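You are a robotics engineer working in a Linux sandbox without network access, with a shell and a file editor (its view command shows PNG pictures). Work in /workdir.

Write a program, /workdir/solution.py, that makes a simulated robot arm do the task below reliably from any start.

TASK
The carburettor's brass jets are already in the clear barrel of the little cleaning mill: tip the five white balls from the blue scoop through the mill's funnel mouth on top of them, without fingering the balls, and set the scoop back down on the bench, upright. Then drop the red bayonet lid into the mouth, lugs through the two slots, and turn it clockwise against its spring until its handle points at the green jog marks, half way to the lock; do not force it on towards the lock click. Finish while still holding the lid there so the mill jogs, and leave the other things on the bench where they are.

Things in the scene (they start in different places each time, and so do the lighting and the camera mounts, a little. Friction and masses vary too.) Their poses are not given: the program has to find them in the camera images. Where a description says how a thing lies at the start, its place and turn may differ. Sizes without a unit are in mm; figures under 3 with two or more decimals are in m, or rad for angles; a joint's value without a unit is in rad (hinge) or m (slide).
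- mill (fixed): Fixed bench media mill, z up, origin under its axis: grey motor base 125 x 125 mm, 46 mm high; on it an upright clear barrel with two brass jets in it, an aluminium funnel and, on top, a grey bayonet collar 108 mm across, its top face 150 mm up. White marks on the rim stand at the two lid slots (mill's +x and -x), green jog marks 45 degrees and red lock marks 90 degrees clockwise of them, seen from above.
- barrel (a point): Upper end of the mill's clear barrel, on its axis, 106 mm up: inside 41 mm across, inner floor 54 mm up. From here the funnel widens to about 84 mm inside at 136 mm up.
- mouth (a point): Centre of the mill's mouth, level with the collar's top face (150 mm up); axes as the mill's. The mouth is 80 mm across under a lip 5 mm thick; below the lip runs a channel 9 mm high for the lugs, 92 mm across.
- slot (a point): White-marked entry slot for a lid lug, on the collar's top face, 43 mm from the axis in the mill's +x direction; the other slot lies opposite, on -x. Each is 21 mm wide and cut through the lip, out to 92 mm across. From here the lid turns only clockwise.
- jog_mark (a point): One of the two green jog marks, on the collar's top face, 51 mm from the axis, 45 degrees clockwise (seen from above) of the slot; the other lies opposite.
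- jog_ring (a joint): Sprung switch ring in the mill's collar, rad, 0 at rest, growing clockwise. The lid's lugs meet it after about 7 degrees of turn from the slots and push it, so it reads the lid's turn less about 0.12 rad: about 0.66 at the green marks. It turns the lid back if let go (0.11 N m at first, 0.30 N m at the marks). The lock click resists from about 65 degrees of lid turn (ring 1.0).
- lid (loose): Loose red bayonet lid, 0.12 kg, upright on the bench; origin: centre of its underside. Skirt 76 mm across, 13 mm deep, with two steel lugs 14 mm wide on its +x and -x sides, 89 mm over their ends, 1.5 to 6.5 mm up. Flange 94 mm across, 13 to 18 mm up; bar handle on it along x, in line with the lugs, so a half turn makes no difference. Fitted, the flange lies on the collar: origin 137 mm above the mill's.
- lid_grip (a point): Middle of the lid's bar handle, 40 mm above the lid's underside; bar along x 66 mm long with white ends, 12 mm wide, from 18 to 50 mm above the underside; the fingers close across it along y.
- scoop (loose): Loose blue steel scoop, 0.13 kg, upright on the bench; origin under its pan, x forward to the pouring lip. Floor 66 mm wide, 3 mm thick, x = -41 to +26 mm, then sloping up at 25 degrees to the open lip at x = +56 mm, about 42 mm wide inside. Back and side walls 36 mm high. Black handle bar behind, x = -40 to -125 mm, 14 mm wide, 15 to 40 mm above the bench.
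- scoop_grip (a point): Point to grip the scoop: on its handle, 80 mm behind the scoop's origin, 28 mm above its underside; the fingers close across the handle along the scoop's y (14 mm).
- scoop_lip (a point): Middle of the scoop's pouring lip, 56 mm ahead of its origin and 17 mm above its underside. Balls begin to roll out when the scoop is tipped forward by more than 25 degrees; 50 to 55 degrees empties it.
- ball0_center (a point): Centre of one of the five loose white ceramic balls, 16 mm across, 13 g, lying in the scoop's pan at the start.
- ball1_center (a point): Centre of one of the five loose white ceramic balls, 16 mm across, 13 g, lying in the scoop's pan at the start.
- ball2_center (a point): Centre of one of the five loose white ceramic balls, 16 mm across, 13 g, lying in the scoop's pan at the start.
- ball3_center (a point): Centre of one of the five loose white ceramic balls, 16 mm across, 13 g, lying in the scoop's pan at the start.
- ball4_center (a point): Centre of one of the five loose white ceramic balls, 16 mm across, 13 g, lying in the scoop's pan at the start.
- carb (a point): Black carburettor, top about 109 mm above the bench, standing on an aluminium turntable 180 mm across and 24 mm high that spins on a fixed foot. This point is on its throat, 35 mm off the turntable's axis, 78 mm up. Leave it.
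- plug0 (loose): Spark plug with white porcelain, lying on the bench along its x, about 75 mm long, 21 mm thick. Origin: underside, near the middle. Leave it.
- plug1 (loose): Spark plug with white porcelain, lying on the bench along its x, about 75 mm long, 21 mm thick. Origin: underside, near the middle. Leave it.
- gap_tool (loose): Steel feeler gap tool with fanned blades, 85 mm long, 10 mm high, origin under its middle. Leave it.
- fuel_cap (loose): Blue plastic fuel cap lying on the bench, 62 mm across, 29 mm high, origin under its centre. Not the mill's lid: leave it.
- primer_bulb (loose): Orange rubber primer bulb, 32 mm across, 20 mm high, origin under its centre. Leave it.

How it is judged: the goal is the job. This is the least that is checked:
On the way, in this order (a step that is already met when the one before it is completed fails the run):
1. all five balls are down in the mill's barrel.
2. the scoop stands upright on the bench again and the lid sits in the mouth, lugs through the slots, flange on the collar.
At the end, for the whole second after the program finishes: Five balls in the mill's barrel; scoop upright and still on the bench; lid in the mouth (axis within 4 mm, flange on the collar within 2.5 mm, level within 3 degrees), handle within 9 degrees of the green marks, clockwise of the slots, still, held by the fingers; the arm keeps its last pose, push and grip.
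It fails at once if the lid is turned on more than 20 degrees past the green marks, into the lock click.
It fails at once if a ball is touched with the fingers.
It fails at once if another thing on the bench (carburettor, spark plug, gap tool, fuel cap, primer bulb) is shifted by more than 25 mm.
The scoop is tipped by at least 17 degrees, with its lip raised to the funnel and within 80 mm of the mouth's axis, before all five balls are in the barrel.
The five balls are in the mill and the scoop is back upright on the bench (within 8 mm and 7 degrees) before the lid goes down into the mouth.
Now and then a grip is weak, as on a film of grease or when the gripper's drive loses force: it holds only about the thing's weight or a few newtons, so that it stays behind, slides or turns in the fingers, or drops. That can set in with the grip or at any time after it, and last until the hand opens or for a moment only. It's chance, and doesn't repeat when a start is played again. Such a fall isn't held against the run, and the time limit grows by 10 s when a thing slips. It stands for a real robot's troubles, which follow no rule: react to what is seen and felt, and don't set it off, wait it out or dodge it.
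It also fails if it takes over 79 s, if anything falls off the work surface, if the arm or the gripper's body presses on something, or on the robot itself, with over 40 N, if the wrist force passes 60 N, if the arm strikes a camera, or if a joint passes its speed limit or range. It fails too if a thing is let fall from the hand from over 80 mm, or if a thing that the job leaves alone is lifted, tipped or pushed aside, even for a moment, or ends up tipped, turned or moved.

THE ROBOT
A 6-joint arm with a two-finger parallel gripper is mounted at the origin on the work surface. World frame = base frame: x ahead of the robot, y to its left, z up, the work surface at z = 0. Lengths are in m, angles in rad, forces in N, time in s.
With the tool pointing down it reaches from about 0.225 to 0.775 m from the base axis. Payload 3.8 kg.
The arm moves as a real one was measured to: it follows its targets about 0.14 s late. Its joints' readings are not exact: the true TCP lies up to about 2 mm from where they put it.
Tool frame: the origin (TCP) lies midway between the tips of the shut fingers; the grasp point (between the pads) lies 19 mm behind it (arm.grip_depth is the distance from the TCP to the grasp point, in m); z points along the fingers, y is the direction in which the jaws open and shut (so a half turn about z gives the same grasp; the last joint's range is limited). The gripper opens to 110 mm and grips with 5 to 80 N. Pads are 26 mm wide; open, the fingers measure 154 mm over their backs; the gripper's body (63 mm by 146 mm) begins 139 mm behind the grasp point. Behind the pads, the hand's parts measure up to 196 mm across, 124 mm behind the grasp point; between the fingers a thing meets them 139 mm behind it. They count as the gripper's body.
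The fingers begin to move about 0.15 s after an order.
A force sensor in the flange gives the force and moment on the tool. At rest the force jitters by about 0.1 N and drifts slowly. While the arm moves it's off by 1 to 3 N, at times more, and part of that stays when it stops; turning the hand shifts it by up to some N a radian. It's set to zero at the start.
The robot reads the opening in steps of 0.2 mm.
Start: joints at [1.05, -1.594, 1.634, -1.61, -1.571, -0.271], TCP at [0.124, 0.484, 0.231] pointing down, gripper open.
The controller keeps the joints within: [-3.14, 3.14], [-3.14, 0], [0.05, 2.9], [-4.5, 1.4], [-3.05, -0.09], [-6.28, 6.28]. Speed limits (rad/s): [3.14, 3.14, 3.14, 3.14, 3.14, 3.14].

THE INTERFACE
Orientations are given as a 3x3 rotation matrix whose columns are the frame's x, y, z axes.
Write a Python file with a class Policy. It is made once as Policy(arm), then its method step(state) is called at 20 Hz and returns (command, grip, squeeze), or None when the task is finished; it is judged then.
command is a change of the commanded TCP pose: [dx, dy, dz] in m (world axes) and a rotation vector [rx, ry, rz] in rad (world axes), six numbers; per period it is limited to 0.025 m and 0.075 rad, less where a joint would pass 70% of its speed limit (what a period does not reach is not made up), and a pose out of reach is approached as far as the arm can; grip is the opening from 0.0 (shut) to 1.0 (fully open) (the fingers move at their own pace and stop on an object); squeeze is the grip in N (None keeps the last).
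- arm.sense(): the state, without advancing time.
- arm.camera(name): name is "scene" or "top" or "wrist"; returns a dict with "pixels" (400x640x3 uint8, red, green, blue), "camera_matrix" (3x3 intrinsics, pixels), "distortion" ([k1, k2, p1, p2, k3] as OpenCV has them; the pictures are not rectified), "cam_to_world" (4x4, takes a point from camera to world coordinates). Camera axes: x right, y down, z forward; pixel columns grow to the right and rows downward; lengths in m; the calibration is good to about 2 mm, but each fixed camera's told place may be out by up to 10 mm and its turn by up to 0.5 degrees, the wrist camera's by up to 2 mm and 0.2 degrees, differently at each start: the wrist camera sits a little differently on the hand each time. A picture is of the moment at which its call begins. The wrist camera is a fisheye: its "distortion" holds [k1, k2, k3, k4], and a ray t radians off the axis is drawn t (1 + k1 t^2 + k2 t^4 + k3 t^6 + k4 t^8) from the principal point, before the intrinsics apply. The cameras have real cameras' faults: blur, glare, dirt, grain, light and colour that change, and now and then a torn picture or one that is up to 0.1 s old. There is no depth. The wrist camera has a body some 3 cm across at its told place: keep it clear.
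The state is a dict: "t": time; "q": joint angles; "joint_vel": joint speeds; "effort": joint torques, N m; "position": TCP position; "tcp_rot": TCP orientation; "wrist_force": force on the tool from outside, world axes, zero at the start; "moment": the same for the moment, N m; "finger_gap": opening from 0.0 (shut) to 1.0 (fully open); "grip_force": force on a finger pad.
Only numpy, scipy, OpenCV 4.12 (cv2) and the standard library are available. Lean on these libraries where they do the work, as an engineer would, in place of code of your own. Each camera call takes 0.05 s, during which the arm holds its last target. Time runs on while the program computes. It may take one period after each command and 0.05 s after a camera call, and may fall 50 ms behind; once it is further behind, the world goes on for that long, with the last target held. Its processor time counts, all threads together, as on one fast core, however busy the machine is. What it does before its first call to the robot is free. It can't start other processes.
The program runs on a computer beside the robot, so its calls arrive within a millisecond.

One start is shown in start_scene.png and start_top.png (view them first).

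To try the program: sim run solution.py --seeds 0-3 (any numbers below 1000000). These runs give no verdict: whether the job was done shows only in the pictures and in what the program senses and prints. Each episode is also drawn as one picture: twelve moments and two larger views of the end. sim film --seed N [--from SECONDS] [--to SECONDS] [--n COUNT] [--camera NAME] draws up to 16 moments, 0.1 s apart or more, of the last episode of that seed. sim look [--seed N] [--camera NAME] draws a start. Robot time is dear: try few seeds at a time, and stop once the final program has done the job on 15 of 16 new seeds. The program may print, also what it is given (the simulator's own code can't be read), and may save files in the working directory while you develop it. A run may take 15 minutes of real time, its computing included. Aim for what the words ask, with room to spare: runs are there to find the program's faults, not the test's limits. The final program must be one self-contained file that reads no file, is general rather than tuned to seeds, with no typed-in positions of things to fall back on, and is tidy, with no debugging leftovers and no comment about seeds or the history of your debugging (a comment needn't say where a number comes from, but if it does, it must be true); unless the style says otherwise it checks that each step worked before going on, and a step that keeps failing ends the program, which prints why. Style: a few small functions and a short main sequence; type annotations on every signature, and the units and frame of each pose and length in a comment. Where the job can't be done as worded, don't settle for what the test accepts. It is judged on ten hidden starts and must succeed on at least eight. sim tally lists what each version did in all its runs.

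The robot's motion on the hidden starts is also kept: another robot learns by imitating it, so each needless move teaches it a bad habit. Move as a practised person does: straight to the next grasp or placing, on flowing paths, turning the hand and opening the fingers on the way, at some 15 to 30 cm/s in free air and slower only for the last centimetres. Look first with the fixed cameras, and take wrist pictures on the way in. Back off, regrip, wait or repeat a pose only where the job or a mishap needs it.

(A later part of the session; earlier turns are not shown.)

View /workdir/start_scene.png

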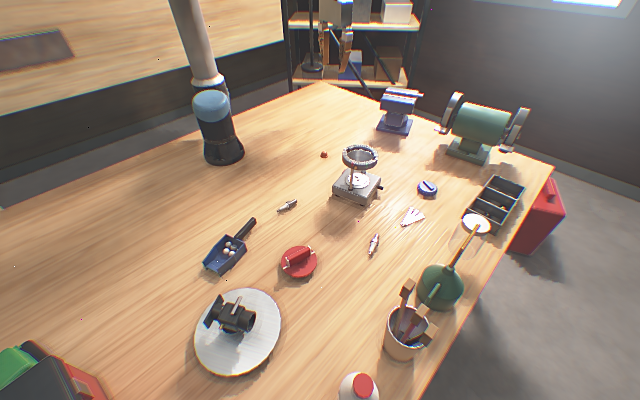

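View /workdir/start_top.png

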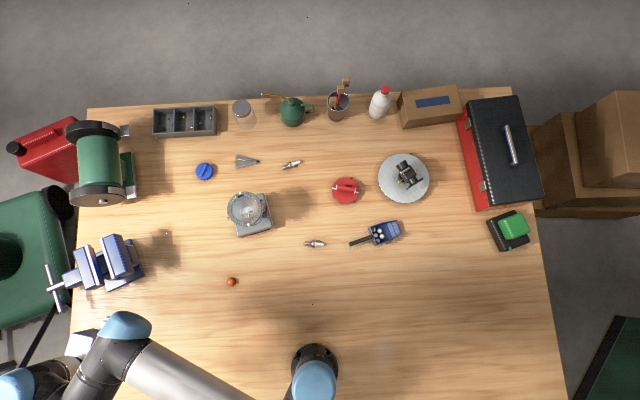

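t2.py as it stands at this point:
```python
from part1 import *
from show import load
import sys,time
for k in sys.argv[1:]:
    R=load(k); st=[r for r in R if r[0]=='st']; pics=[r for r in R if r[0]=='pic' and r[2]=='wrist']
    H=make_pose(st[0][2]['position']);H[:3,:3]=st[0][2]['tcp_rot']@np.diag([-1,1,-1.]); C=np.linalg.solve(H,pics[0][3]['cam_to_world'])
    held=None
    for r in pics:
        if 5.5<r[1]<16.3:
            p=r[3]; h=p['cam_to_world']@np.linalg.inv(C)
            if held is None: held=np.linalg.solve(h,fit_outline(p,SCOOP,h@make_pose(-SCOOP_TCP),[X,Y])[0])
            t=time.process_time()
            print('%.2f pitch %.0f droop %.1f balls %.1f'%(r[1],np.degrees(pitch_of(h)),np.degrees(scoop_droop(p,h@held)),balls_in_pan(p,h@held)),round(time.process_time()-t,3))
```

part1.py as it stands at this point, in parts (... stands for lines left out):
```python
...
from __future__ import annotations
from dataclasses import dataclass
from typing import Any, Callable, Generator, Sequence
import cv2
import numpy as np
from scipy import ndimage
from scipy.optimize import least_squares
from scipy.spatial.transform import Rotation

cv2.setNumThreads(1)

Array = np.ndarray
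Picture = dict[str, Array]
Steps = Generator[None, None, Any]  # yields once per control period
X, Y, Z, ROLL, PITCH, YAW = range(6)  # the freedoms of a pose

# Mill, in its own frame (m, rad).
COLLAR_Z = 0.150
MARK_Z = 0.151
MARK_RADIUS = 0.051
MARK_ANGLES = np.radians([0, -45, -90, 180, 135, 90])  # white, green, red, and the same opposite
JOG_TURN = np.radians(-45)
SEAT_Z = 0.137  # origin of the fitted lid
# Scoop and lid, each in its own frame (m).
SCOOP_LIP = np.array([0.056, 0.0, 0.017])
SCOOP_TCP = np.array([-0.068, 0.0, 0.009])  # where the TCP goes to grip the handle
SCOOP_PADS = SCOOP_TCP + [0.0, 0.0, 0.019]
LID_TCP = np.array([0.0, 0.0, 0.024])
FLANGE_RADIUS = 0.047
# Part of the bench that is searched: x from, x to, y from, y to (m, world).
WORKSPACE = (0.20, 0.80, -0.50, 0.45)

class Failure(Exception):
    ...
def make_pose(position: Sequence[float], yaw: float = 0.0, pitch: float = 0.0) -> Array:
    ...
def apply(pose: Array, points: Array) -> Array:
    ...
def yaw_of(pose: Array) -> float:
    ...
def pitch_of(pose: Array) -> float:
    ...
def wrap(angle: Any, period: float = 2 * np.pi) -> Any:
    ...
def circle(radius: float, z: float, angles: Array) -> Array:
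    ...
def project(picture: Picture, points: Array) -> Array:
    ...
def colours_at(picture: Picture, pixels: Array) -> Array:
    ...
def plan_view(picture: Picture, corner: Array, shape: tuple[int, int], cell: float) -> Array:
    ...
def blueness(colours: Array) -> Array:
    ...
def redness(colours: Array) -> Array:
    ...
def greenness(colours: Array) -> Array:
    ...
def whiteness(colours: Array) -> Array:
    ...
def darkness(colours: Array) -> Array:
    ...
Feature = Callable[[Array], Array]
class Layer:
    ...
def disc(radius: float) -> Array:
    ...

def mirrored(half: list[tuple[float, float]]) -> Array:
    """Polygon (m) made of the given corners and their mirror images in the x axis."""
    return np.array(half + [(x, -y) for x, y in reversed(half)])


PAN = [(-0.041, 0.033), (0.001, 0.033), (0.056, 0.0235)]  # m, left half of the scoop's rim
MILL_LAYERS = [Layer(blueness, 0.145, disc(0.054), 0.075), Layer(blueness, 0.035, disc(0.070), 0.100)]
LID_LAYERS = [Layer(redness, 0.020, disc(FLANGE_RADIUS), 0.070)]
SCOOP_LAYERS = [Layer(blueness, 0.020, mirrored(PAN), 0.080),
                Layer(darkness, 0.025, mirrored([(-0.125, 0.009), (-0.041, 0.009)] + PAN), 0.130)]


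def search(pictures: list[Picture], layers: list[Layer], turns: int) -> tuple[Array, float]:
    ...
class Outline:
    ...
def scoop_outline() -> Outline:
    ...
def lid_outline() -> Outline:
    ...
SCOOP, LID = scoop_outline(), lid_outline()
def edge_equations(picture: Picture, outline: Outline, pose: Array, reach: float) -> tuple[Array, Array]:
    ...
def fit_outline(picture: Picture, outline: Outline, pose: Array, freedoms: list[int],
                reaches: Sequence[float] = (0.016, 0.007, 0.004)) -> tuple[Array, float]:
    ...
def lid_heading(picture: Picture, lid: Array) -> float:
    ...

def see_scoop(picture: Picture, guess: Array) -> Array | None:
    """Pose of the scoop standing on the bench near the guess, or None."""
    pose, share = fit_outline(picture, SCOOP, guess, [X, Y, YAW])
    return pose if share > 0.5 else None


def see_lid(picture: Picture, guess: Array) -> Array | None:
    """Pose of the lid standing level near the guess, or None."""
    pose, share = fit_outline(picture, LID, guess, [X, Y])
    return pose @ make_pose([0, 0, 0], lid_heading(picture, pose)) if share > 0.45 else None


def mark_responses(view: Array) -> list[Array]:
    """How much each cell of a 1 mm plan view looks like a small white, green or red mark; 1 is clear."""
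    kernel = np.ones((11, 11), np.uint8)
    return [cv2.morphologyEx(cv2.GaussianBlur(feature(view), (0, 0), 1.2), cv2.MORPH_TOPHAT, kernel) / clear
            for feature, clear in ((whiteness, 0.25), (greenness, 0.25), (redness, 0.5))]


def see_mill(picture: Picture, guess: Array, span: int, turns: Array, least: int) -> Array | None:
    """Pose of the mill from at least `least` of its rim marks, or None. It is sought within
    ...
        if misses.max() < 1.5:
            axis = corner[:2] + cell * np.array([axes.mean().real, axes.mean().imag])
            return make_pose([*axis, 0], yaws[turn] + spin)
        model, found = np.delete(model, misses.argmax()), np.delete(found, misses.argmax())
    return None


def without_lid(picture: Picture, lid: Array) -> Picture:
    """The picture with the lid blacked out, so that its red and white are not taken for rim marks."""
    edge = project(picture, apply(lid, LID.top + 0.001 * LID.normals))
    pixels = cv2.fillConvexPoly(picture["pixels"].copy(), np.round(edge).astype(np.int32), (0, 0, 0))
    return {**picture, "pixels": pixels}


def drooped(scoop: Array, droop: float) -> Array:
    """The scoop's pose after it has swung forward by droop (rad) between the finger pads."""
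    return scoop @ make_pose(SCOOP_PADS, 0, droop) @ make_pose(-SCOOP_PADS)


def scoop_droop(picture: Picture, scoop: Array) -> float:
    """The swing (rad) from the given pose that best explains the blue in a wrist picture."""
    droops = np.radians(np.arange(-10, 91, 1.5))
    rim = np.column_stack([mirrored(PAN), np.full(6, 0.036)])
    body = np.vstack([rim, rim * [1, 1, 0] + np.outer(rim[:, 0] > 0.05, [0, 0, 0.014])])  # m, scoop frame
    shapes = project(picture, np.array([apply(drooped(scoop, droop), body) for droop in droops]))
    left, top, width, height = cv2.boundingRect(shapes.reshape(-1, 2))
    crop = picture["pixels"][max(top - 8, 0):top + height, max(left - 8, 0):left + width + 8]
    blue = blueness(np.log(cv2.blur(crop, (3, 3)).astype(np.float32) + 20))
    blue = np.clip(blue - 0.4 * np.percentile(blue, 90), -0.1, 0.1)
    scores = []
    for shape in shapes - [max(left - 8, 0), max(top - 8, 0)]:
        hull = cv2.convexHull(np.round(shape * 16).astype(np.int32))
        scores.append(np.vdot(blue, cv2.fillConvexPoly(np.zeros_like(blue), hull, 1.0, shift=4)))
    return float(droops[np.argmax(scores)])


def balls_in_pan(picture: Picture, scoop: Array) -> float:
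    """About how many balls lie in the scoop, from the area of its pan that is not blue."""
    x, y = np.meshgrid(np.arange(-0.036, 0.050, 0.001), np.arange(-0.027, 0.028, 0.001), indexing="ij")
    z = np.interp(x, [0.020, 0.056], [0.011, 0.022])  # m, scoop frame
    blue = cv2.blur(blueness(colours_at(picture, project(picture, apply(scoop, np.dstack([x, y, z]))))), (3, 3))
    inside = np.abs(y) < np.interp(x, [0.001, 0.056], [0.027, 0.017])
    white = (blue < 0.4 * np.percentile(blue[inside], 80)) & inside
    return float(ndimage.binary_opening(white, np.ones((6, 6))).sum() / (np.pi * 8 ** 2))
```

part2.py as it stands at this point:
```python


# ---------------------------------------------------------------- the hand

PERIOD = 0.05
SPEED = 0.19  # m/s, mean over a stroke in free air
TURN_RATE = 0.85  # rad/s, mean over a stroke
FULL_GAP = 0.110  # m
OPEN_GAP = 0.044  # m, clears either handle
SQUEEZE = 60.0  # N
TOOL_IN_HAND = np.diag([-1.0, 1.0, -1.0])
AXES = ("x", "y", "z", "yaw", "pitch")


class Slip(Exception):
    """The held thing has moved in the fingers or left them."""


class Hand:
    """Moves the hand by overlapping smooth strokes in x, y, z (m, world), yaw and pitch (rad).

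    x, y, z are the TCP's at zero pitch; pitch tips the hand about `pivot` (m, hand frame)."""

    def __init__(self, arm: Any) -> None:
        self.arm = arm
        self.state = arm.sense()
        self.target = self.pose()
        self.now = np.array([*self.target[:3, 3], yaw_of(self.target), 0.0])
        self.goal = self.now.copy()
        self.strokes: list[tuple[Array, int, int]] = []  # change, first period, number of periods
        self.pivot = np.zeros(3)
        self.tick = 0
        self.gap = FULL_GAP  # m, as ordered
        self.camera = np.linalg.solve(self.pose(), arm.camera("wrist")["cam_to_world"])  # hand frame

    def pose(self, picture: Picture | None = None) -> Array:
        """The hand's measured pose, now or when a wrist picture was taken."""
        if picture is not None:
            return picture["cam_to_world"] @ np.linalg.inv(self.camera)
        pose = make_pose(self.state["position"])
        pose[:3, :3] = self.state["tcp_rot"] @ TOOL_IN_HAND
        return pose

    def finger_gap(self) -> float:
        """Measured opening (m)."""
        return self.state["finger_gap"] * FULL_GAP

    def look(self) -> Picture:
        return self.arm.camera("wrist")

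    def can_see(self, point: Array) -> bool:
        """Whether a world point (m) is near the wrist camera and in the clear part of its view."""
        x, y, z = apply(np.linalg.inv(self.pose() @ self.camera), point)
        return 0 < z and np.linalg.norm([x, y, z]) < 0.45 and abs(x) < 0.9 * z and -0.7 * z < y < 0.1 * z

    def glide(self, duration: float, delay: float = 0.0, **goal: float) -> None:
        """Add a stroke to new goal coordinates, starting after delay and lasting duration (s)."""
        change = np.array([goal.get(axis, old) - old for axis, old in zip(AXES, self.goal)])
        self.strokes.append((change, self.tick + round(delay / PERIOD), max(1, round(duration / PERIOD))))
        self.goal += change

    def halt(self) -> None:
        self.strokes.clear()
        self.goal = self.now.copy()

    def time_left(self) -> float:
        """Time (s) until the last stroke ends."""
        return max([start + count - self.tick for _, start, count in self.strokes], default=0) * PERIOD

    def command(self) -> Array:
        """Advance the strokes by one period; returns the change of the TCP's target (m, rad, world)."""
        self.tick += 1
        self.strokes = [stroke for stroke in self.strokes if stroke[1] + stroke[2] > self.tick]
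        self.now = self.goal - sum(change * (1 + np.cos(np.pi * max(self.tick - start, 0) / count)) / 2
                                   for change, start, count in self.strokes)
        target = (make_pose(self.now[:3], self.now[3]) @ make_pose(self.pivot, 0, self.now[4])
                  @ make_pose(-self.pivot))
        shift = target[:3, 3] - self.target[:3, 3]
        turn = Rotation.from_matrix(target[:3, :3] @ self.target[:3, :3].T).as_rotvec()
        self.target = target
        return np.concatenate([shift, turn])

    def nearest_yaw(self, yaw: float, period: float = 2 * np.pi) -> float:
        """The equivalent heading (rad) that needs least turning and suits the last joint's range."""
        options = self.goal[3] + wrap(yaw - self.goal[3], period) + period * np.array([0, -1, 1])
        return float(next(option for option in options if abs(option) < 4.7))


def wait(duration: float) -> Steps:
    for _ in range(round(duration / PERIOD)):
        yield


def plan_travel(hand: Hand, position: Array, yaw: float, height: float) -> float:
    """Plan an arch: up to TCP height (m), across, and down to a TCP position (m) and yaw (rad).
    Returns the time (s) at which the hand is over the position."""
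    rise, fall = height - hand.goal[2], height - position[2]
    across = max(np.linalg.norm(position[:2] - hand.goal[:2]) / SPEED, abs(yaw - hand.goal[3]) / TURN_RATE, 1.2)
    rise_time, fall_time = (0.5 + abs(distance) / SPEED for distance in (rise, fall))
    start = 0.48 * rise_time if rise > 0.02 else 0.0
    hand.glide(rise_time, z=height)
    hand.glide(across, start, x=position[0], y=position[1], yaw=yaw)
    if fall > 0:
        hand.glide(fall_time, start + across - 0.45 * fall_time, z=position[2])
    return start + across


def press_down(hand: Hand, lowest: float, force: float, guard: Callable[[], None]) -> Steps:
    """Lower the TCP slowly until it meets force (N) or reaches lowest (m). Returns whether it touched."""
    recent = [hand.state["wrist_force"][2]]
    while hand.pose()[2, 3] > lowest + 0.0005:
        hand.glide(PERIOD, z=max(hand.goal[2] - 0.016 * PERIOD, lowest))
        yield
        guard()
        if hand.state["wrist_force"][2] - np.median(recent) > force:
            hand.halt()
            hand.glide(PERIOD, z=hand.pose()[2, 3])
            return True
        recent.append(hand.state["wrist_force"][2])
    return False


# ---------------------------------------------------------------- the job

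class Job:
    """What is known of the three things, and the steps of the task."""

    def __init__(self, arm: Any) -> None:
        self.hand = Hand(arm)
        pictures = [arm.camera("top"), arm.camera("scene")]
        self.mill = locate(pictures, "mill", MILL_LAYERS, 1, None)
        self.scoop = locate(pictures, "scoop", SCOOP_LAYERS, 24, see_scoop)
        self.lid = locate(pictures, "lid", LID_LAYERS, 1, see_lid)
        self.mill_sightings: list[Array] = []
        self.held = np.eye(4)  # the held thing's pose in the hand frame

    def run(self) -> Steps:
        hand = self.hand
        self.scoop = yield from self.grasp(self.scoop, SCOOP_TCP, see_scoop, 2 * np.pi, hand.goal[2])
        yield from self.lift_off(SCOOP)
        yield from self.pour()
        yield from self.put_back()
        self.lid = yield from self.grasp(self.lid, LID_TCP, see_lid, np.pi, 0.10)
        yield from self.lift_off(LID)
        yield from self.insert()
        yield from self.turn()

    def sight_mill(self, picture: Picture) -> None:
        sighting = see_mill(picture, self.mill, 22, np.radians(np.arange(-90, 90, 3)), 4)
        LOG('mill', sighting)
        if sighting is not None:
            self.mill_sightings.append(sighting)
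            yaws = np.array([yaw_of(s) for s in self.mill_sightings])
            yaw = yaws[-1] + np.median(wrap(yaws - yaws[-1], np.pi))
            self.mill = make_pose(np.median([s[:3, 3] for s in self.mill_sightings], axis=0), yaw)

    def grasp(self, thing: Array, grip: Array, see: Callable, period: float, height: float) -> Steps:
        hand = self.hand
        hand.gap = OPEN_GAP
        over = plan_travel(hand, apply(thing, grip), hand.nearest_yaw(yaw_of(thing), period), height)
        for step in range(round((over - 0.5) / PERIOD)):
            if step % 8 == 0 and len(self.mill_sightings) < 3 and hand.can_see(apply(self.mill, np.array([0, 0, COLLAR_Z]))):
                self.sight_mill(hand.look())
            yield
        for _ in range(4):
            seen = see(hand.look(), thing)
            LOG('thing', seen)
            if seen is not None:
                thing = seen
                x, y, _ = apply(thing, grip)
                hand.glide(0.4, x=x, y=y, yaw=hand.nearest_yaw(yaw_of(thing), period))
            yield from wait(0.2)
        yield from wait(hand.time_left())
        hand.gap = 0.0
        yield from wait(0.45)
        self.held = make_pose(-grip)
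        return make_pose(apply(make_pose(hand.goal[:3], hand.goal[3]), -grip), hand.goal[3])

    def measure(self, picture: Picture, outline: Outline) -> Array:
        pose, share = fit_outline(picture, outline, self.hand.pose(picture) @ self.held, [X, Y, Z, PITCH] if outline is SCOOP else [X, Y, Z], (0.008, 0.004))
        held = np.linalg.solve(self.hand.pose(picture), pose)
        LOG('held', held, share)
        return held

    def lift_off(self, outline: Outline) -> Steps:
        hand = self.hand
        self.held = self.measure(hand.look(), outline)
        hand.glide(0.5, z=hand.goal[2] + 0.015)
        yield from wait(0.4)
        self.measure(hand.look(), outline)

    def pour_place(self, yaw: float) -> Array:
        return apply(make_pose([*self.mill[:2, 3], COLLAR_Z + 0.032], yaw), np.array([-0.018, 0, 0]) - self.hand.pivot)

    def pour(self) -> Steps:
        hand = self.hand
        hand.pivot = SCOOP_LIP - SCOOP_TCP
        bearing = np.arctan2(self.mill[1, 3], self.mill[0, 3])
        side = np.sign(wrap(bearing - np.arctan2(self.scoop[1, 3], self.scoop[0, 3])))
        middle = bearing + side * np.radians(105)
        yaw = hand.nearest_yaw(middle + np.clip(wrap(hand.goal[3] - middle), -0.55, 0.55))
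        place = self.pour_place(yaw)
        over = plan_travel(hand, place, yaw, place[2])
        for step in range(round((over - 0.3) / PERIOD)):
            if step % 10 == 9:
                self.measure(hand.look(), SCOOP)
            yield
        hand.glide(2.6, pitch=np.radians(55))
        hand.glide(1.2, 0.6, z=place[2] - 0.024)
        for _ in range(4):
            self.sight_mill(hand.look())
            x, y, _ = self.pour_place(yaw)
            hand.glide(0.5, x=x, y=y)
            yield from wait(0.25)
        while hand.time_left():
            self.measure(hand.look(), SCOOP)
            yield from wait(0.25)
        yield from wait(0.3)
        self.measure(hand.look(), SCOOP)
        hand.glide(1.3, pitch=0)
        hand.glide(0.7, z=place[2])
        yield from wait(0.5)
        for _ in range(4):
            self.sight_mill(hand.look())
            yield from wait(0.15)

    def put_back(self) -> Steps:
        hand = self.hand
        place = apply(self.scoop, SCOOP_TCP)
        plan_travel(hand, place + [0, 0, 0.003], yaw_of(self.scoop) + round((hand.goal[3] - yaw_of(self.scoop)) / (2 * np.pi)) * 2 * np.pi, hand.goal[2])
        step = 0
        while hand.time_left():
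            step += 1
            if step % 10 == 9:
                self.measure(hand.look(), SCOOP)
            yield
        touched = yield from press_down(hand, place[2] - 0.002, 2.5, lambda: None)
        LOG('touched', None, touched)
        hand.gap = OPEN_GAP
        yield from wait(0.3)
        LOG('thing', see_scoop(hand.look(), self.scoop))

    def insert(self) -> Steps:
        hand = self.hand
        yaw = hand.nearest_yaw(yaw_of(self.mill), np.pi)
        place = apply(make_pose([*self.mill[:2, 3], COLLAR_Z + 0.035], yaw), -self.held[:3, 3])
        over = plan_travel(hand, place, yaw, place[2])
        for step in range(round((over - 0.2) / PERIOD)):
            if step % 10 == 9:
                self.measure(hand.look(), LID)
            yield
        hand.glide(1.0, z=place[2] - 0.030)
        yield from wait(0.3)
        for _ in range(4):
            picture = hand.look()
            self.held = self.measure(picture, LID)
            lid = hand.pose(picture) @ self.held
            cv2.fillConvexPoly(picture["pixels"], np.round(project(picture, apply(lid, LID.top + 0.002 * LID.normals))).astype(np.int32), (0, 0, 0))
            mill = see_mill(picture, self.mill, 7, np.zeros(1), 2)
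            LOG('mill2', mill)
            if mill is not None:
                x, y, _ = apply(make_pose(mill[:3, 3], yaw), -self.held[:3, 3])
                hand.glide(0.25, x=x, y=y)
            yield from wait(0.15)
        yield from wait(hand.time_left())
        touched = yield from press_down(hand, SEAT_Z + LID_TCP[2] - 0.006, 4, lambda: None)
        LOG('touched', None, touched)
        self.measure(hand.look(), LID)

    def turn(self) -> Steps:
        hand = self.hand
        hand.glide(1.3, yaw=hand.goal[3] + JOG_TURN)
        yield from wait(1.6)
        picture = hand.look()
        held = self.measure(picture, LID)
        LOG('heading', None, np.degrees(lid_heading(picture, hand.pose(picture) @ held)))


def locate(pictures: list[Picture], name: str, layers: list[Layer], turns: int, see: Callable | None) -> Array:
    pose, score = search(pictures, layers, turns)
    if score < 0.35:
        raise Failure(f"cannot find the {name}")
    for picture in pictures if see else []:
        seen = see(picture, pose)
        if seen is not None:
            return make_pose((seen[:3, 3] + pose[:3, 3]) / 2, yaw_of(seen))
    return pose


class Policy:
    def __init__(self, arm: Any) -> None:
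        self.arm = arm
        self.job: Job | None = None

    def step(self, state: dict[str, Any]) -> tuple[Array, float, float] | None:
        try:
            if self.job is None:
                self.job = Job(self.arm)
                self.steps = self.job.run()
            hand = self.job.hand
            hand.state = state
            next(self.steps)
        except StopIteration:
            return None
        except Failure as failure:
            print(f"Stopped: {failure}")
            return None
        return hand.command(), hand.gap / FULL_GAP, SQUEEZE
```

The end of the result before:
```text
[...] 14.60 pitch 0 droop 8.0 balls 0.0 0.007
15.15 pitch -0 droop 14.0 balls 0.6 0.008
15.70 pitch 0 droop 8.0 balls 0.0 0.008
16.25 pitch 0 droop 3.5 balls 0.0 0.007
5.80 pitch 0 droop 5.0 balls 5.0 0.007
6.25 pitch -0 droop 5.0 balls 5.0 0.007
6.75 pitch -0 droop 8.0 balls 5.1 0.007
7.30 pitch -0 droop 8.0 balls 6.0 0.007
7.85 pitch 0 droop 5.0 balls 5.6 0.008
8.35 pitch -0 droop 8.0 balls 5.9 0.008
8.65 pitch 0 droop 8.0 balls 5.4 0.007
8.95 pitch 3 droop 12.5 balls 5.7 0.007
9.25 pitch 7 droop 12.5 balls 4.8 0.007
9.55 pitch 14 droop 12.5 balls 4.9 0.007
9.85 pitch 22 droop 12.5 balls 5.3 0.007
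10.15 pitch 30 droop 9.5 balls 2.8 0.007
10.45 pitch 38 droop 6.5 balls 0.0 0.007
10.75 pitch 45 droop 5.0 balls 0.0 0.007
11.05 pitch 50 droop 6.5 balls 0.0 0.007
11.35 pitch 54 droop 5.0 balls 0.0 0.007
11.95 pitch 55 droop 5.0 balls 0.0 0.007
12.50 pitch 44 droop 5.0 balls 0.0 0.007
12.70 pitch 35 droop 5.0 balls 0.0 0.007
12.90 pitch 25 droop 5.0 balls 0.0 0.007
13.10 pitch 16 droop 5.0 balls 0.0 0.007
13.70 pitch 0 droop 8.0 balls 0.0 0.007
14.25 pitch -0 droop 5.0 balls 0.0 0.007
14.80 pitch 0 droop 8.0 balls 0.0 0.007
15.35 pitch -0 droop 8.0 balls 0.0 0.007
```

```bash
cd /workdir; python3 - <<'E'
s=open('part1.py').read()
a=s.index("def scoop_droop")
s=s[:a]+'''def scoop_droop(picture: Picture, scoop: Array) -> float:
    """The swing (rad) from the given pose that best explains the blue in a wrist picture."""
    droops = np.radians(np.arange(-9, 91, 1.5))
    poses = scoop @ make_pose(SCOOP_PADS) @ np.array([make_pose([0, 0, 0], 0, droop) for droop in droops])
    shapes = project(picture, np.array([apply(pose, PAN_PARTS - SCOOP_PADS) for pose in poses]))
    left, top, width, height = cv2.boundingRect(np.maximum(shapes, 0).reshape(-1, 2))
    crop = picture["pixels"][top:top + height, left:left + width]
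    blue = blueness(np.log(cv2.blur(crop, (2, 2)).astype(np.float32) + 20))
    scale = max(np.percentile(blue, 85), 0.1)
    blue = np.clip(blue / scale, -0.1, 0.7) - 0.3
    scores = []
    for parts in np.round((shapes - [left - 0.5, top - 0.5]) * 16).astype(np.int32):
        mask = np.zeros_like(blue)
        for part in parts:
            cv2.fillConvexPoly(mask, cv2.convexHull(part), 1.0, shift=4)
        scores.append(np.vdot(blue, mask))
    return float(droops[np.argmax(scores)])


def balls_in_pan(picture: Picture, scoop: Array) -> float:
    """About how many balls lie in the scoop, from the area of its pan that is bright and not blue."""
    x, y = np.meshgrid(np.arange(-0.036, 0.050, 0.001), np.arange(-0.027, 0.028, 0.001), indexing="ij")
    z = np.interp(x, [0.020, 0.056], [0.011, 0.022])  # m, scoop frame
    colours = cv2.blur(colours_at(picture, project(picture, apply(scoop, np.dstack([x, y, z])))), (3, 3))
    inside = np.abs(y) < np.interp(x, [0.001, 0.056], [0.027, 0.017])
    blue, white = blueness(colours), whiteness(colours)
    ball = inside & (blue < 0.5 * np.percentile(blue[inside], 80)) & (white > np.percentile(white[inside], 30) + 0.3)
    return float(ndimage.binary_opening(ball, np.ones((6, 6))).sum() / (np.pi * 8 ** 2))
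'''
s=s.replace('''MILL_LAYERS =''','''PAN_PARTS = np.array(  # m, scoop frame: corners of the two side walls and of the floor between them
    [[(x, side * y, z) for x, y in PAN for z in (0.014 * (x > 0.05), 0.036)] for side in (1, -1)]
    + [[(x, y, 0.017 if x > 0.05 else 0.036) for x, y in mirrored(PAN)]])
MILL_LAYERS =''')
open('part1.py','w').write(s)
E
python3 t2.py 0 1
```

```text
5.90 pitch -0 droop 0.0 balls 4.6 0.009
6.35 pitch 0 droop 0.0 balls 4.6 0.01
6.85 pitch 0 droop 0.0 balls 4.6 0.009
7.40 pitch 0 droop 0.0 balls 4.8 0.008
7.95 pitch 0 droop 0.0 balls 3.6 0.007
8.50 pitch 0 droop 0.0 balls 4.7 0.008
8.70 pitch 0 droop 0.0 balls 5.4 0.008
9.00 pitch 0 droop 0.0 balls 4.7 0.007
9.30 pitch 3 droop 0.0 balls 4.5 0.007
9.60 pitch 8 droop 0.0 balls 4.4 0.008
9.90 pitch 14 droop 0.0 balls 4.3 0.008
10.20 pitch 22 droop 0.0 balls 4.6 0.008
10.50 pitch 30 droop 0.0 balls 3.4 0.008
10.80 pitch 38 droop 0.0 balls 0.0 0.008
11.10 pitch 45 droop 0.0 balls 0.0 0.008
11.40 pitch 50 droop 0.0 balls 0.0 0.008
11.70 pitch 54 droop 0.0 balls 0.0 0.008
12.30 pitch 55 droop 0.0 balls 0.0 0.008
12.85 pitch 44 droop 0.0 balls 0.0 0.008
13.05 pitch 35 droop 0.0 balls 0.0 0.008
13.25 pitch 25 droop 0.0 balls 0.0 0.009
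13.45 pitch 16 droop 0.0 balls 0.0 0.007
14.05 pitch 0 droop 0.0 balls 0.0 0.008
14.60 pitch 0 droop 0.0 balls 0.0 0.008
15.15 pitch -0 droop 0.0 balls 0.8 0.008
15.70 pitch 0 droop 0.0 balls 0.0 0.008
16.25 pitch 0 droop 0.0 balls 0.0 0.009
5.80 pitch 0 droop 1.5 balls 4.8 0.009
6.25 pitch -0 droop 1.5 balls 4.9 0.008
6.75 pitch -0 droop 1.5 balls 4.9 0.008
7.30 pitch -0 droop 1.5 balls 5.9 0.008
7.85 pitch 0 droop 1.5 balls 5.4 0.008
8.35 pitch -0 droop 1.5 balls 5.4 0.008
8.65 pitch 0 droop 1.5 balls 4.7 0.007
8.95 pitch 3 droop 7.5 balls 4.3 0.008
9.25 pitch 7 droop 9.0 balls 4.3 0.008
9.55 pitch 14 droop 7.5 balls 4.3 0.008
9.85 pitch 22 droop 6.0 balls 4.7 0.008
10.15 pitch 30 droop 3.0 balls 2.8 0.008
10.45 pitch 38 droop 0.0 balls 0.0 0.007
10.75 pitch 45 droop -1.5 balls 0.0 0.007
11.05 pitch 50 droop -1.5 balls 0.0 0.007
11.35 pitch 54 droop -1.5 balls 0.0 0.007
11.95 pitch 55 droop -1.5 balls 0.0 0.007
12.50 pitch 44 droop 0.0 balls 0.0 0.007
12.70 pitch 35 droop 1.5 balls 0.0 0.007
12.90 pitch 25 droop 1.5 balls 0.0 0.005
13.10 pitch 16 droop 1.5 balls 0.0 0.007
13.70 pitch 0 droop 1.5 balls 0.0 0.007
14.25 pitch -0 droop 1.5 balls 0.0 0.008
14.80 pitch 0 droop 1.5 balls 0.0 0.007
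15.35 pitch -0 droop 1.5 balls 0.0 0.008
```

```bash
cd /workdir; python3 - <<'E'
s=open('part1.py').read()
s=s.replace('''        for part in parts:
            cv2.fillConvexPoly(mask, cv2.convexHull(part), 1.0, shift=4)''','''        for part, weight in zip(parts, (0.25, 1.0, 1.0)):  # the floor counts less: balls may hide it
            cv2.fillConvexPoly(mask, cv2.convexHull(part), weight, shift=4)''')
s=s.replace('''corners of the two side walls and of the floor between them
    [[(x, side * y, z) for x, y in PAN for z in (0.014 * (x > 0.05), 0.036)] for side in (1, -1)]
    + [[(x, y, 0.017 if x > 0.05 else 0.036) for x, y in mirrored(PAN)]])''','''corners of the pan between its side walls, and of each wall
    [[(x, y, 0.017 if x > 0.05 else 0.036) for x, y in mirrored(PAN)]]
    + [[(x, side * y, z) for x, y in PAN for z in (0.014 * (x > 0.05), 0.036)] for side in (1, -1)])''')
a=s.index("def see_lid"); b=s.index("def mark_responses")
s=s[:a]+'''def see_lid(picture: Picture, guess: Array) -> Array | None:
    """Pose of the lid lying level near the guess, on the bench or on the mill, or None."""
    if guess[2, 3] > SEAT_Z / 2:
        guess = fit_outline(picture, LID, guess, [X, Y, Z])[0].copy()
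        guess[2, 3] = SEAT_Z if guess[2, 3] < SEATED_BELOW else COLLAR_Z
    pose, share = fit_outline(picture, LID, guess, [X, Y])
    return pose @ make_pose([0, 0, 0], lid_heading(picture, pose)) if share > 0.45 else None


'''+s[b:]
s=s.replace("# Scoop and lid, each","SEATED_BELOW = 0.143  # half way from there to a lid whose lugs rest on the collar\n# Scoop and lid, each")
open('part1.py','w').write(s)
s=open('part2.py').read()
a=s.index("# ---------------------------------------------------------------- the job")
s=s[:a]
s=s.replace('''class Slip(Exception):
    """The held thing has moved in the fingers or left them."""''','''class Mishap(Exception):
    """Something went wrong that another try may put right."""''')
a=s.index("    def can_see"); b=s.index("    def glide"); s=s[:a]+s[b:]
s=s.replace("        self.gap = FULL_GAP  # m, as ordered\n","        self.gap, self.squeeze = FULL_GAP, SQUEEZE  # m and N, as ordered\n")
s=s.replace('''    def look(self)''','''    def holds_handle(self) -> bool:
        """Whether the fingers stand about a handle's width apart; the pads give a little."""
        return 0.005 < self.finger_gap() < 0.017

    def grip_is_firm(self) -> bool:
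        return self.holds_handle() and self.state["grip_force"] > self.squeeze / 2

    def look(self)''')
a=s.index("def press_down")
s=s[:a]+'''def press_down(hand: Hand, lowest: float, force: float) -> Steps:
    """Lower the TCP slowly until it meets the given force (N) or reaches the lowest height (m)."""
    free = [hand.state["wrist_force"][2]]  # N; the sensor's zero wanders, so it is taken afresh
    while hand.goal[2] > lowest + 1e-6:
        hand.glide(PERIOD, z=max(hand.goal[2] - 0.016 * PERIOD, lowest))
        yield
        if hand.state["wrist_force"][2] - np.median(free) > force:
            hand.halt()
            hand.glide(PERIOD, z=hand.pose()[2, 3])
            yield
            return
        free.append(hand.state["wrist_force"][2])


def close_fingers(hand: Hand) -> Steps:
    hand.gap, hand.squeeze = 0.0, SQUEEZE
    yield from wait(0.45)


def open_fingers(hand: Hand) -> Steps:
    hand.gap = OPEN_GAP
    yield from wait(0.3)


def grip_handle(hand: Hand) -> Steps:
    """Close on the handle between the fingers; once more if the grip feels weak."""
    yield from close_fingers(hand)
    if hand.holds_handle() and not hand.grip_is_firm():
        yield from open_fingers(hand)
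        yield from close_fingers(hand)
    if not hand.holds_handle():
        raise Mishap("the fingers missed the handle")


def watch(hand: Hand, duration: float, check: Callable[[Picture], None], interval: float = 0.45) -> Steps:
    """Let the strokes run for duration (s) with a thing in hand, checking a wrist picture every interval (s)."""
    for step in range(1, round(duration / PERIOD) + 1):
        yield
        if hand.finger_gap() < 0.005:
            raise Mishap("it slipped out of the fingers")
        if step % round(interval / PERIOD) == 0:
            check(hand.look())


def lift_off(hand: Hand, check: Callable[[Picture], None]) -> Steps:
    """Begin to lift gently, and check that the thing comes along."""
    hand.glide(0.45, z=hand.goal[2] + 0.016)
    yield from watch(hand, 0.45, check)


def repeat(step: Callable[[], Steps], recover: Callable[[], Steps], name: str) -> Steps:
    """Run a step; after a mishap, recover and try again, a few times at most."""
    for _ in range(4):
        try:
            return (yield from step())
        except Mishap as mishap:
            print(f"{name}: {mishap}")
            yield from recover()
    raise Failure(f"{name} keeps failing")


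'''
open('part2.py','w').write(s)
E
cat > part3.py <<'E'
# ---------------------------------------------------------------- the job

POUR_PITCH = np.radians(53)
LIP_SHORT = 0.018  # m by which the lip stops short of the mill's axis
LIP_HIGH, LIP_LOW = COLLAR_Z + 0.032, COLLAR_Z + 0.008  # m, lip heights of the level and the tipped scoop
LID_HOVER = COLLAR_Z + 0.035  # m, the lid's underside as it arrives over the mouth
LID_NUDGES = [(-0.0018, 0), (0.0018, 0), (0, 0.0022), (0, -0.0022),  # m, hand frame: places to try if it catches
              (-0.0018, 0.0022), (-0.0018, -0.0022), (0.0018, -0.0022), (0.0018, 0.0022)]


class Job:
    """What is known of the mill, the scoop and the lid, and the steps of the task."""

    def __init__(self, arm: Any) -> None:
        self.hand = Hand(arm)
        pictures = [arm.camera("top"), arm.camera("scene")]
        self.mill = locate(pictures, "mill", MILL_LAYERS)
        self.scoop = locate(pictures, "scoop", SCOOP_LAYERS, 24, see_scoop)  # where it stands when not held
        self.lid = locate(pictures, "lid", LID_LAYERS, 1, see_lid)  # likewise
        self.mill_sightings: list[Array] = []  # poses from the wrist camera
        self.held = np.eye(4)  # the held thing's pose, hand frame
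        self.droop = 0.0  # rad by which the scoop has swung in the fingers
        self.poured = False

    def run(self) -> Steps:
        yield from repeat(self.empty_scoop, self.return_scoop, "pouring")
        yield from self.return_scoop()
        yield from repeat(self.fit_lid, self.recover_lid, "fitting the lid")
        yield from repeat(self.turn_lid, self.regrip_lid, "turning the lid")
        print("Done: balls poured, scoop back on the bench, lid held at the jog marks.")

    # ------------------------------------------------ picking up

    def clear_height(self, position: Array) -> float:
        """TCP height (m) for the empty hand's way to a position (m): over the clutter, and the mill if need be."""
        way = np.linspace(self.hand.goal[:2], position[:2], 20)
        near_mill = np.linalg.norm(way - self.mill[:2, 3], axis=1).min() < 0.12
        return max(self.hand.goal[2], position[2] + 0.07, COLLAR_Z + 0.05 if near_mill else 0.12)

    def pick(self, thing: Array, grip: Array, see: Sight, symmetry: float) -> Steps:
        """Grip a thing with the TCP at grip (m, its frame), aiming by wrist pictures on the way down.
        Headings `symmetry` (rad) apart are as good as each other. Returns the pose at which it stood."""
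        hand = self.hand
        hand.gap = OPEN_GAP
        place, found = apply(thing, grip), False
        over = plan_travel(hand, place, hand.nearest_yaw(yaw_of(thing), symmetry), self.clear_height(place))
        yield from wait(over - 0.45)
        for _ in range(4):
            seen = see(hand.look(), thing)
            if seen is not None:
                thing, found = seen, True
                x, y, z = apply(thing, grip)
                hand.glide(0.35, x=x, y=y, z=z, yaw=hand.goal[3] + wrap(yaw_of(thing) - hand.goal[3], symmetry))
            yield from wait(0.15)
        if not found:
            hand.halt()
            raise Mishap("it is not where it was expected")
        yield from wait(hand.time_left() - 0.1)
        yield from grip_handle(hand)
        self.held, self.droop = make_pose(-grip), 0.0
        return make_pose(hand.goal[:3], hand.goal[3]) @ self.held

    def measure_hold(self, outline: Outline, freedoms: list[int]) -> None:
        """Find where the thing just gripped sits in the hand, as the wrist camera sees it."""
        for _ in range(3):
            picture = self.hand.look()
            hand, eye = self.hand.pose(picture), self.hand.camera[:3, 3]
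            pose, share = fit_outline(picture, outline, hand @ self.held, freedoms, (0.007, 0.004))
            if share > 0.4:
                ray = np.linalg.solve(hand, pose)[:3, 3] - eye  # its direction is surer than its length
                self.held = make_pose(eye + ray * (self.held[2, 3] - eye[2]) / ray[2])
                return
        raise Mishap("it does not sit squarely in the fingers")

    def look_again(self) -> Steps:
        """Let go, rise clear and let things come to rest. Returns a picture from each camera."""
        hand = self.hand
        yield from open_fingers(hand)
        hand.glide(1.0, z=max(hand.goal[2] + 0.04, COLLAR_Z + 0.05), pitch=0)
        yield from wait(1.2)
        return [hand.arm.camera(name) for name in ("top", "scene")]

    # ------------------------------------------------ scoop

    def scoop_in(self, picture: Picture) -> Array:
        """The held scoop's pose in a wrist picture, had it not drooped."""
        return self.hand.pose(picture) @ self.held

    def check_scoop(self, picture: Picture, limit: float = np.radians(8)) -> None:
        """Raise a mishap if two pictures agree that the scoop has swung by over limit (rad) in the fingers."""
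        if abs(scoop_droop(picture, self.scoop_in(picture)) - self.droop) > limit:
            picture = self.hand.look()
            droop = scoop_droop(picture, self.scoop_in(picture))
            if abs(droop - self.droop) > limit:
                self.droop = max(droop, 0.0)
                raise Mishap("the scoop turned in the fingers")

    def sight_mill(self, picture: Picture) -> None:
        """Improve the mill's pose: the median of all sightings of its rim marks."""
        sighting = see_mill(picture, self.mill, 22, np.radians(np.arange(-90, 90, 3)), 4)
        if sighting is not None:
            self.mill_sightings.append(sighting)
            turns = wrap(np.array([yaw_of(pose) for pose in self.mill_sightings]) - yaw_of(sighting), np.pi)
            self.mill = make_pose(np.median(self.mill_sightings, axis=0)[:3, 3], yaw_of(sighting) + np.median(turns))

    def pour_heading(self) -> float:
        """Heading (rad) near the present one that pours across the arm's reach, facing away from the scoop's place."""
        bearing = np.arctan2(self.mill[1, 3], self.mill[0, 3])
        side = np.copysign(1, wrap(bearing - np.arctan2(self.scoop[1, 3], self.scoop[0, 3])))
        middle = bearing + side * np.radians(105)
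        return self.hand.nearest_yaw(middle + np.clip(wrap(self.hand.goal[3] - middle), -0.55, 0.55))

    def pour_place(self, yaw: float) -> Array:
        """TCP position (m) that holds the level scoop's lip over the mouth."""
        return apply(make_pose([*self.mill[:2, 3], LIP_HIGH], yaw), [-LIP_SHORT, 0, 0] - self.hand.pivot)

    def empty_scoop(self) -> Steps:
        """Pick up the scoop, carry it to the mill and pour."""
        hand = self.hand
        if self.poured:
            return
        self.scoop = yield from self.pick(self.scoop, SCOOP_TCP, see_scoop, 2 * np.pi)
        self.measure_hold(SCOOP, [X, Y])
        yield from lift_off(hand, lambda picture: self.check_scoop(picture, np.radians(4)))
        hand.pivot = SCOOP_LIP - SCOOP_TCP
        yaw = self.pour_heading()
        place = self.pour_place(yaw)
        over = plan_travel(hand, place, yaw, place[2])
        yield from watch(hand, 0.4, self.check_scoop, 0.2)
        yield from watch(hand, over - 0.7, self.check_scoop)
        yield from self.pour()

    def pour(self) -> Steps:
        """Tip the scoop about its lip until it is seen to be empty, and start to level it."""
        hand, balls = self.hand, []

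        def follow(picture: Picture) -> None:
            balls.append(balls_in_pan(picture, self.scoop_in(picture)))
            self.check_scoop(picture)
            self.sight_mill(picture)
            x, y, _ = self.pour_place(hand.goal[3])
            hand.glide(0.4, x=x, y=y)

        level_z = hand.goal[2]
        hand.glide(2.3, pitch=POUR_PITCH)
        hand.glide(1.1, 0.55, z=level_z + LIP_LOW - LIP_HIGH)
        yield from watch(hand, 2.4, follow, 0.3)
        for _ in range(3):
            if np.median(balls[-3:]) < 0.35:
                break
            hand.glide(0.4, pitch=POUR_PITCH - 0.3)
            hand.glide(0.5, 0.4, pitch=POUR_PITCH + 0.15)
            yield from watch(hand, 1.5, follow, 0.3)
        else:
            raise Failure("a ball stays in the scoop")
        self.poured = True
        hand.glide(1.3, pitch=0)
        hand.glide(0.7, z=level_z)
        yield from watch(hand, 0.45, self.check_scoop)
        yield from watch(hand, 0.4, self.sight_mill, 0.1)

    def lay_scoop(self) -> Steps:
        """Bring the held scoop back to its place. One that hangs askew is set on its lip and drawn back flat."""
        hand = self.hand
        place, yaw = apply(self.scoop, SCOOP_TCP), hand.nearest_yaw(yaw_of(self.scoop))

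        def resting(droop: float) -> Array:
            """TCP position (m) at which the scoop, drooping so, touches the bench with its lip at its place."""
            sole = apply(drooped(np.eye(4), droop), SCOOP_SOLE)
            return apply(self.scoop, SCOOP_TCP + [SCOOP_SOLE[-1, 0] - sole[-1, 0], 0, -sole[:, 2].min()])

        touch = resting(self.droop)
        if np.linalg.norm(hand.goal[:2] - place[:2]) > 0.01:
            height = max(hand.goal[2], touch[2] + COLLAR_Z + 0.012)
            plan_travel(hand, touch + [0, 0, 0.003], yaw, height)
        else:
            hand.glide(0.3 + abs(hand.goal[2] - touch[2]) / SPEED, z=min(touch[2] + 0.003, hand.goal[2]))
        yield from watch(hand, hand.time_left(), self.check_scoop)
        if self.droop:
            hand.squeeze = LOOSE_SQUEEZE
            start = hand.goal[:3] - touch
            for share in np.linspace(1, 0, round((0.4 + self.droop) / PERIOD)):
                x, y, z = resting(share * self.droop) + share * start + [0, 0, 0.002]
                hand.glide(0.2, x=x, y=y, z=z)
                yield
            yield from wait(0.3)
        yield from press_down(hand, place[2] - 0.002, 2.5)

    def return_scoop(self) -> Steps:
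        """Stand the scoop on the bench if it is in hand, let go, and see that it is upright."""
        hand = self.hand
        while hand.gap == 0 and hand.holds_handle():
            try:
                yield from self.lay_scoop()
                yield from open_fingers(hand)
            except Mishap as mishap:
                print(f"putting the scoop back: {mishap}")
                hand.halt()

    # ------------------------------------------------ lid

    def lid_in(self, picture: Picture) -> tuple[Array, float]:
        """The held lid's pose in a wrist picture, and the share of its edge that was found."""
        return fit_outline(picture, LID, self.hand.pose(picture) @ self.held, [X, Y, Z], (0.008, 0.004))

    def check_lid(self, picture: Picture) -> None:
        """Follow the lid if two pictures agree that it has slid in the fingers."""
        for _ in range(2):
            lid, share = self.lid_in(picture)
            z = np.linalg.solve(self.hand.pose(picture), lid)[2, 3]
            if share > 0.3 and -0.008 < z - self.held[2, 3] < 0.005:
                return
            picture = self.hand.look()
        if share < 0.3 or lid[2, 3] - self.lid[2, 3] < 0.008:
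            raise Mishap("the lid slipped")
        self.hand.glide(0.3, z=self.hand.goal[2] + self.held[2, 3] - z)
        self.held[2, 3] = z

    def over_mouth(self, mill: Array, z: float) -> Array:
        """TCP position (m) that holds the lid on the mill's axis with its underside at z (m), lugs at the slots."""
        yaw = self.hand.nearest_yaw(yaw_of(mill), np.pi)
        return apply(make_pose([*mill[:2, 3], z], yaw), -self.held[:3, 3])

    def fit_lid(self) -> Steps:
        """Pick up the lid, line it up with the slots and lower it into the mouth."""
        hand = self.hand
        if not self.mill_sightings:
            raise Failure("the marks on the mill's rim cannot be seen")
        self.lid = yield from self.pick(self.lid, LID_TCP, see_lid, np.pi)
        self.measure_hold(LID, [X, Y, Z])
        if SEAT_Z / 2 < self.lid[2, 3] < SEATED_BELOW:
            return
        yield from lift_off(hand, self.check_lid)
        place = self.over_mouth(self.mill, LID_HOVER)
        over = plan_travel(hand, place, hand.nearest_yaw(yaw_of(self.mill), np.pi), place[2])
        yield from watch(hand, over - 0.1, self.check_lid)
        yield from self.line_up()
        yield from self.lower_lid()

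    def line_up(self) -> Steps:
        """Sink to just above the collar, steering by the rim marks that show beside the lid: with both
        in one picture, the errors of the camera's mount and of the joints cancel."""
        hand, sightings = self.hand, []

        def steer(picture: Picture) -> None:
            mill = see_mill(without_lid(picture, self.hand.pose(picture) @ self.held), self.mill, 8, np.zeros(1), 2)
            if mill is not None:
                sightings.append(mill)

        hand.glide(0.9, z=hand.goal[2] + COLLAR_Z + 0.004 - LID_HOVER)
        yield from watch(hand, 0.15, self.check_lid)
        yield from watch(hand, 0.3, steer, 0.1)
        if sightings:
            x, y, _ = self.over_mouth(np.median(sightings, axis=0), 0)
            hand.glide(0.3, x=x, y=y)
        yield from watch(hand, hand.time_left(), self.check_lid, 0.25)

    def is_seated(self) -> bool:
        """Whether the wrist camera shows the lid down in the mouth rather than on top of the collar."""
        for _ in range(3):
            lid, share = self.lid_in(self.hand.look())
            if share > 0.3:
                return lid[2, 3] < SEATED_BELOW
        raise Mishap("the lid slipped")

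    def lower_lid(self) -> Steps:
        """Lower the lid until it touches; while it catches on the collar, try a little to one side."""
        hand = self.hand
        aim = make_pose(hand.goal[:3], hand.goal[3])
        for nudge in [(0, 0), *LID_NUDGES]:
            if any(nudge):
                x, y, _ = apply(aim, np.array([*nudge, 0]))
                hand.glide(0.15, z=hand.goal[2] + 0.002)
                hand.glide(0.2, 0.05, x=x, y=y)
                yield from wait(0.35)
            yield from press_down(hand, SEAT_Z - self.held[2, 3] - 0.008, 4.0)
            if self.is_seated():
                return
        raise Mishap("the lid does not go into the mouth")

    def recover_lid(self) -> Steps:
        """Let go of the lid low over whatever is under it, and find it again."""
        hand = self.hand
        hand.halt()
        pictures = yield from self.look_again()
        on_mill = see_lid(hand.look(), make_pose([*self.mill[:2, 3], SEATED_BELOW]))
        self.lid = on_mill if on_mill is not None else locate(pictures, "lid", LID_LAYERS, 1, see_lid)

    def turn_lid(self) -> Steps:
        """Turn the lid from the slots to the jog marks and see that its handle points at them."""
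        hand = self.hand
        jog = hand.goal[3] + wrap(yaw_of(self.mill) + JOG_TURN - hand.goal[3], np.pi)
        gap = hand.finger_gap()
        hand.glide(1.2, yaw=jog)
        for _ in range(round(1.45 / PERIOD)):
            yield
            if abs(hand.finger_gap() - gap) > 0.003 or not hand.grip_is_firm():
                raise Mishap("the grip gave way")
        for _ in range(3):
            picture = hand.look()
            lid, share = self.lid_in(picture)
            miss = wrap(yaw_of(lid) + lid_heading(picture, lid) - jog, np.pi)
            if share > 0.3 and lid[2, 3] < SEATED_BELOW and abs(miss) < np.radians(5):
                return
        raise Mishap("the handle is not at the marks")

    def regrip_lid(self) -> Steps:
        """Give way to the spring, back to the slots, and take the handle afresh."""
        hand = self.hand
        hand.halt()
        hand.glide(0.9, yaw=hand.goal[3] + wrap(yaw_of(self.mill) - 0.08 - hand.goal[3], np.pi))
        yield from wait(1.0)
        yield from open_fingers(hand)
        yield from close_fingers(hand)


class Policy:
    """Runs the job, one control period per call."""

    def __init__(self, arm: Any) -> None:
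        self.arm = arm
        self.job: Job | None = None
        self.steps: Steps | None = None

    def step(self, state: dict[str, Any]) -> tuple[Array, float, float] | None:
        try:
            if self.job is None:
                self.job = Job(self.arm)
                self.steps = self.job.run()
            hand = self.job.hand
            hand.state = state
            next(self.steps)
        except StopIteration:
            return None
        except Failure as failure:
            print(f"Stopped: {failure}.")
            return None
        return hand.command(), hand.gap / FULL_GAP, hand.squeeze
E
python3 - <<'E'
s=open('part1.py').read()
s=s.replace("def without_lid",'''def locate(pictures: list[Picture], name: str, layers: list[Layer], turns: int = 1, see: Sight | None = None) -> Array:
    """Pose of a thing on the bench from the fixed cameras, to about 1 cm; `see` sharpens its heading."""
    pose, score = search(pictures, layers, turns)
    if score < 0.35:
        raise Failure(f"the {name} cannot be found upright on the bench")
    for picture in pictures if see else []:
        seen = see(picture, pose)
        if seen is not None:
            return make_pose((seen[:3, 3] + pose[:3, 3]) / 2, yaw_of(seen))
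    return pose


def without_lid''')
s=s.replace("X, Y, Z, ROLL","Sight = Callable[[Picture, Array], \"Array | None\"]  # picture and guessed pose -> pose, if the thing is seen\nX, Y, Z, ROLL")
s=s.replace("SCOOP_TCP = np","SCOOP_SOLE = np.array([[-0.041, 0.0, 0.0], [0.026, 0.0, 0.0], [0.056, 0.0, 0.014]])  # corners of the underside\nSCOOP_TCP = np")
open('part1.py','w').write(s)
s=open('part2.py').read()
s=s.replace("SQUEEZE = 60.0  # N\n","SQUEEZE = 60.0  # N\nLOOSE_SQUEEZE = 6.0  # N, lets a handle swivel between the pads\n")
open('part2.py','w').write(s)
E
cat >> harness.py <<'E'
def _wrap(name,fmt):
    f=globals()[name]
    def g(*a,**k):
        r=f(*a,**k); fmt(name,r,a); return r
    globals()[name]=g
for n in ('see_mill','see_lid','see_scoop'): _wrap(n,lambda n,r,a:LOG(n,r))
_wrap('scoop_droop',lambda n,r,a:LOG(n,None,float(np.degrees(r))))
_wrap('balls_in_pan',lambda n,r,a:LOG(n,None,r))
_wrap('lid_heading',lambda n,r,a:LOG(n,None,float(np.degrees(r))))
def _wm(name,fmt):
    f=getattr(Job,name)
    def g(s,*a,**k):
        r=f(s,*a,**k); fmt(s,r,a); return r
    setattr(Job,name,g)
_wm('measure_hold',lambda s,r,a:LOG('hold',s.held))
_wm('lid_in',lambda s,r,a:LOG('lid_in',np.linalg.solve(s.hand.pose(a[0]),r[0]),float(r[1]),float(r[0][2,3])))
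_wm('is_seated',lambda s,r,a:LOG('seated',s.hand.pose(),r))
E
cat > clear.py <<'E'

_turn=Job.turn_lid
def _probe(s):
    h=s.hand; aim=make_pose(h.goal[:3],h.goal[3]); h.glide(.2,z=h.goal[2]+.003); yield from wait(.5)
    f0=h.state['wrist_force'].copy(); out=[]
    for d in ([1,0,0],[-1,0,0],[0,1,0],[0,-1,0]):
        u=aim[:3,:3]@d
        for i in range(1,40):
            p=aim[:3,3]+u*i*.00015; h.glide(PERIOD,x=p[0],y=p[1]); yield
            if -(h.state['wrist_force']-f0)@u>2: break
        out.append(round(float((h.pose()[:3,3]-aim[:3,3])@u*1000),2))
        h.glide(.2,x=aim[0,3],y=aim[1,3]); yield from wait(.4)
    print('room +x -x +y -y',out)
    h.glide(.3,z=aim[2,3]); yield from wait(.4)
    yield from _turn(s)
Job.turn_lid=_probe
E
python3 t2.py 0 1 | awk '{printf "%s ",$5}'; echo
cat part1.py part2.py part3.py harness.py clear.py > dev.py; time sim run dev.py --seeds 1-4
```

```text
1.5 1.5 1.5 1.5 0.0 0.0 0.0 0.0 0.0 0.0 0.0 0.0 0.0 0.0 0.0 0.0 0.0 0.0 0.0 0.0 0.0 0.0 0.0 0.0 1.5 1.5 1.5 1.5 1.5 1.5 1.5 1.5 1.5 1.5 7.5 10.5 10.5 7.5 6.0 3.0 1.5 1.5 1.5 1.5 1.5 3.0 3.0 1.5 1.5 1.5 3.0 1.5 
seed 1: ran (32.85 s)
  peaks (forces smoothed over 0.04 s; joint_speed as a share of its limit): {'wrist_N': 18.19, 'joint_speed': 0.44}
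  printed:
    run 5
    room +x -x +y -y [0.61, 2.7, 1.81, 2.13]
    Done: balls poured, scoop back on the bench, lid held at the jog marks.
seed 2: ran (19.05 s)
  peaks (forces smoothed over 0.04 s; joint_speed as a share of its limit): {'wrist_N': 6.56, 'joint_speed': 0.53}
  printed:
    run 2
    Stopped: a ball stays in the scoop.
seed 3: ran (32.2 s)
  peaks (forces smoothed over 0.04 s; joint_speed as a share of its limit): {'wrist_N': 16.37, 'joint_speed': 0.61}
  printed:
    run 4
    room +x -x +y -y [0.34, 2.97, 2.04, 1.56]
    Done: balls poured, scoop back on the bench, lid held at the jog marks.
seed 4: ran (17.9 s)
  peaks (forces smoothed over 0.04 s; joint_speed as a share of its limit): {'wrist_N': 4.53, 'joint_speed': 0.53}
  printed:
    run 3
    Stopped: a ball stays in the scoop.
seed 1 drawn, picture: /workdir/pics/film_23_1.png
seed 2 drawn, picture: /workdir/pics/film_23_2.png
seed 3 drawn, picture: /workdir/pics/film_23_3.png
seed 4 drawn, picture: /workdir/pics/film_23_4.png
4 run

real	1m13.385s
user	0m0.019s
sys	0m0.034s
```

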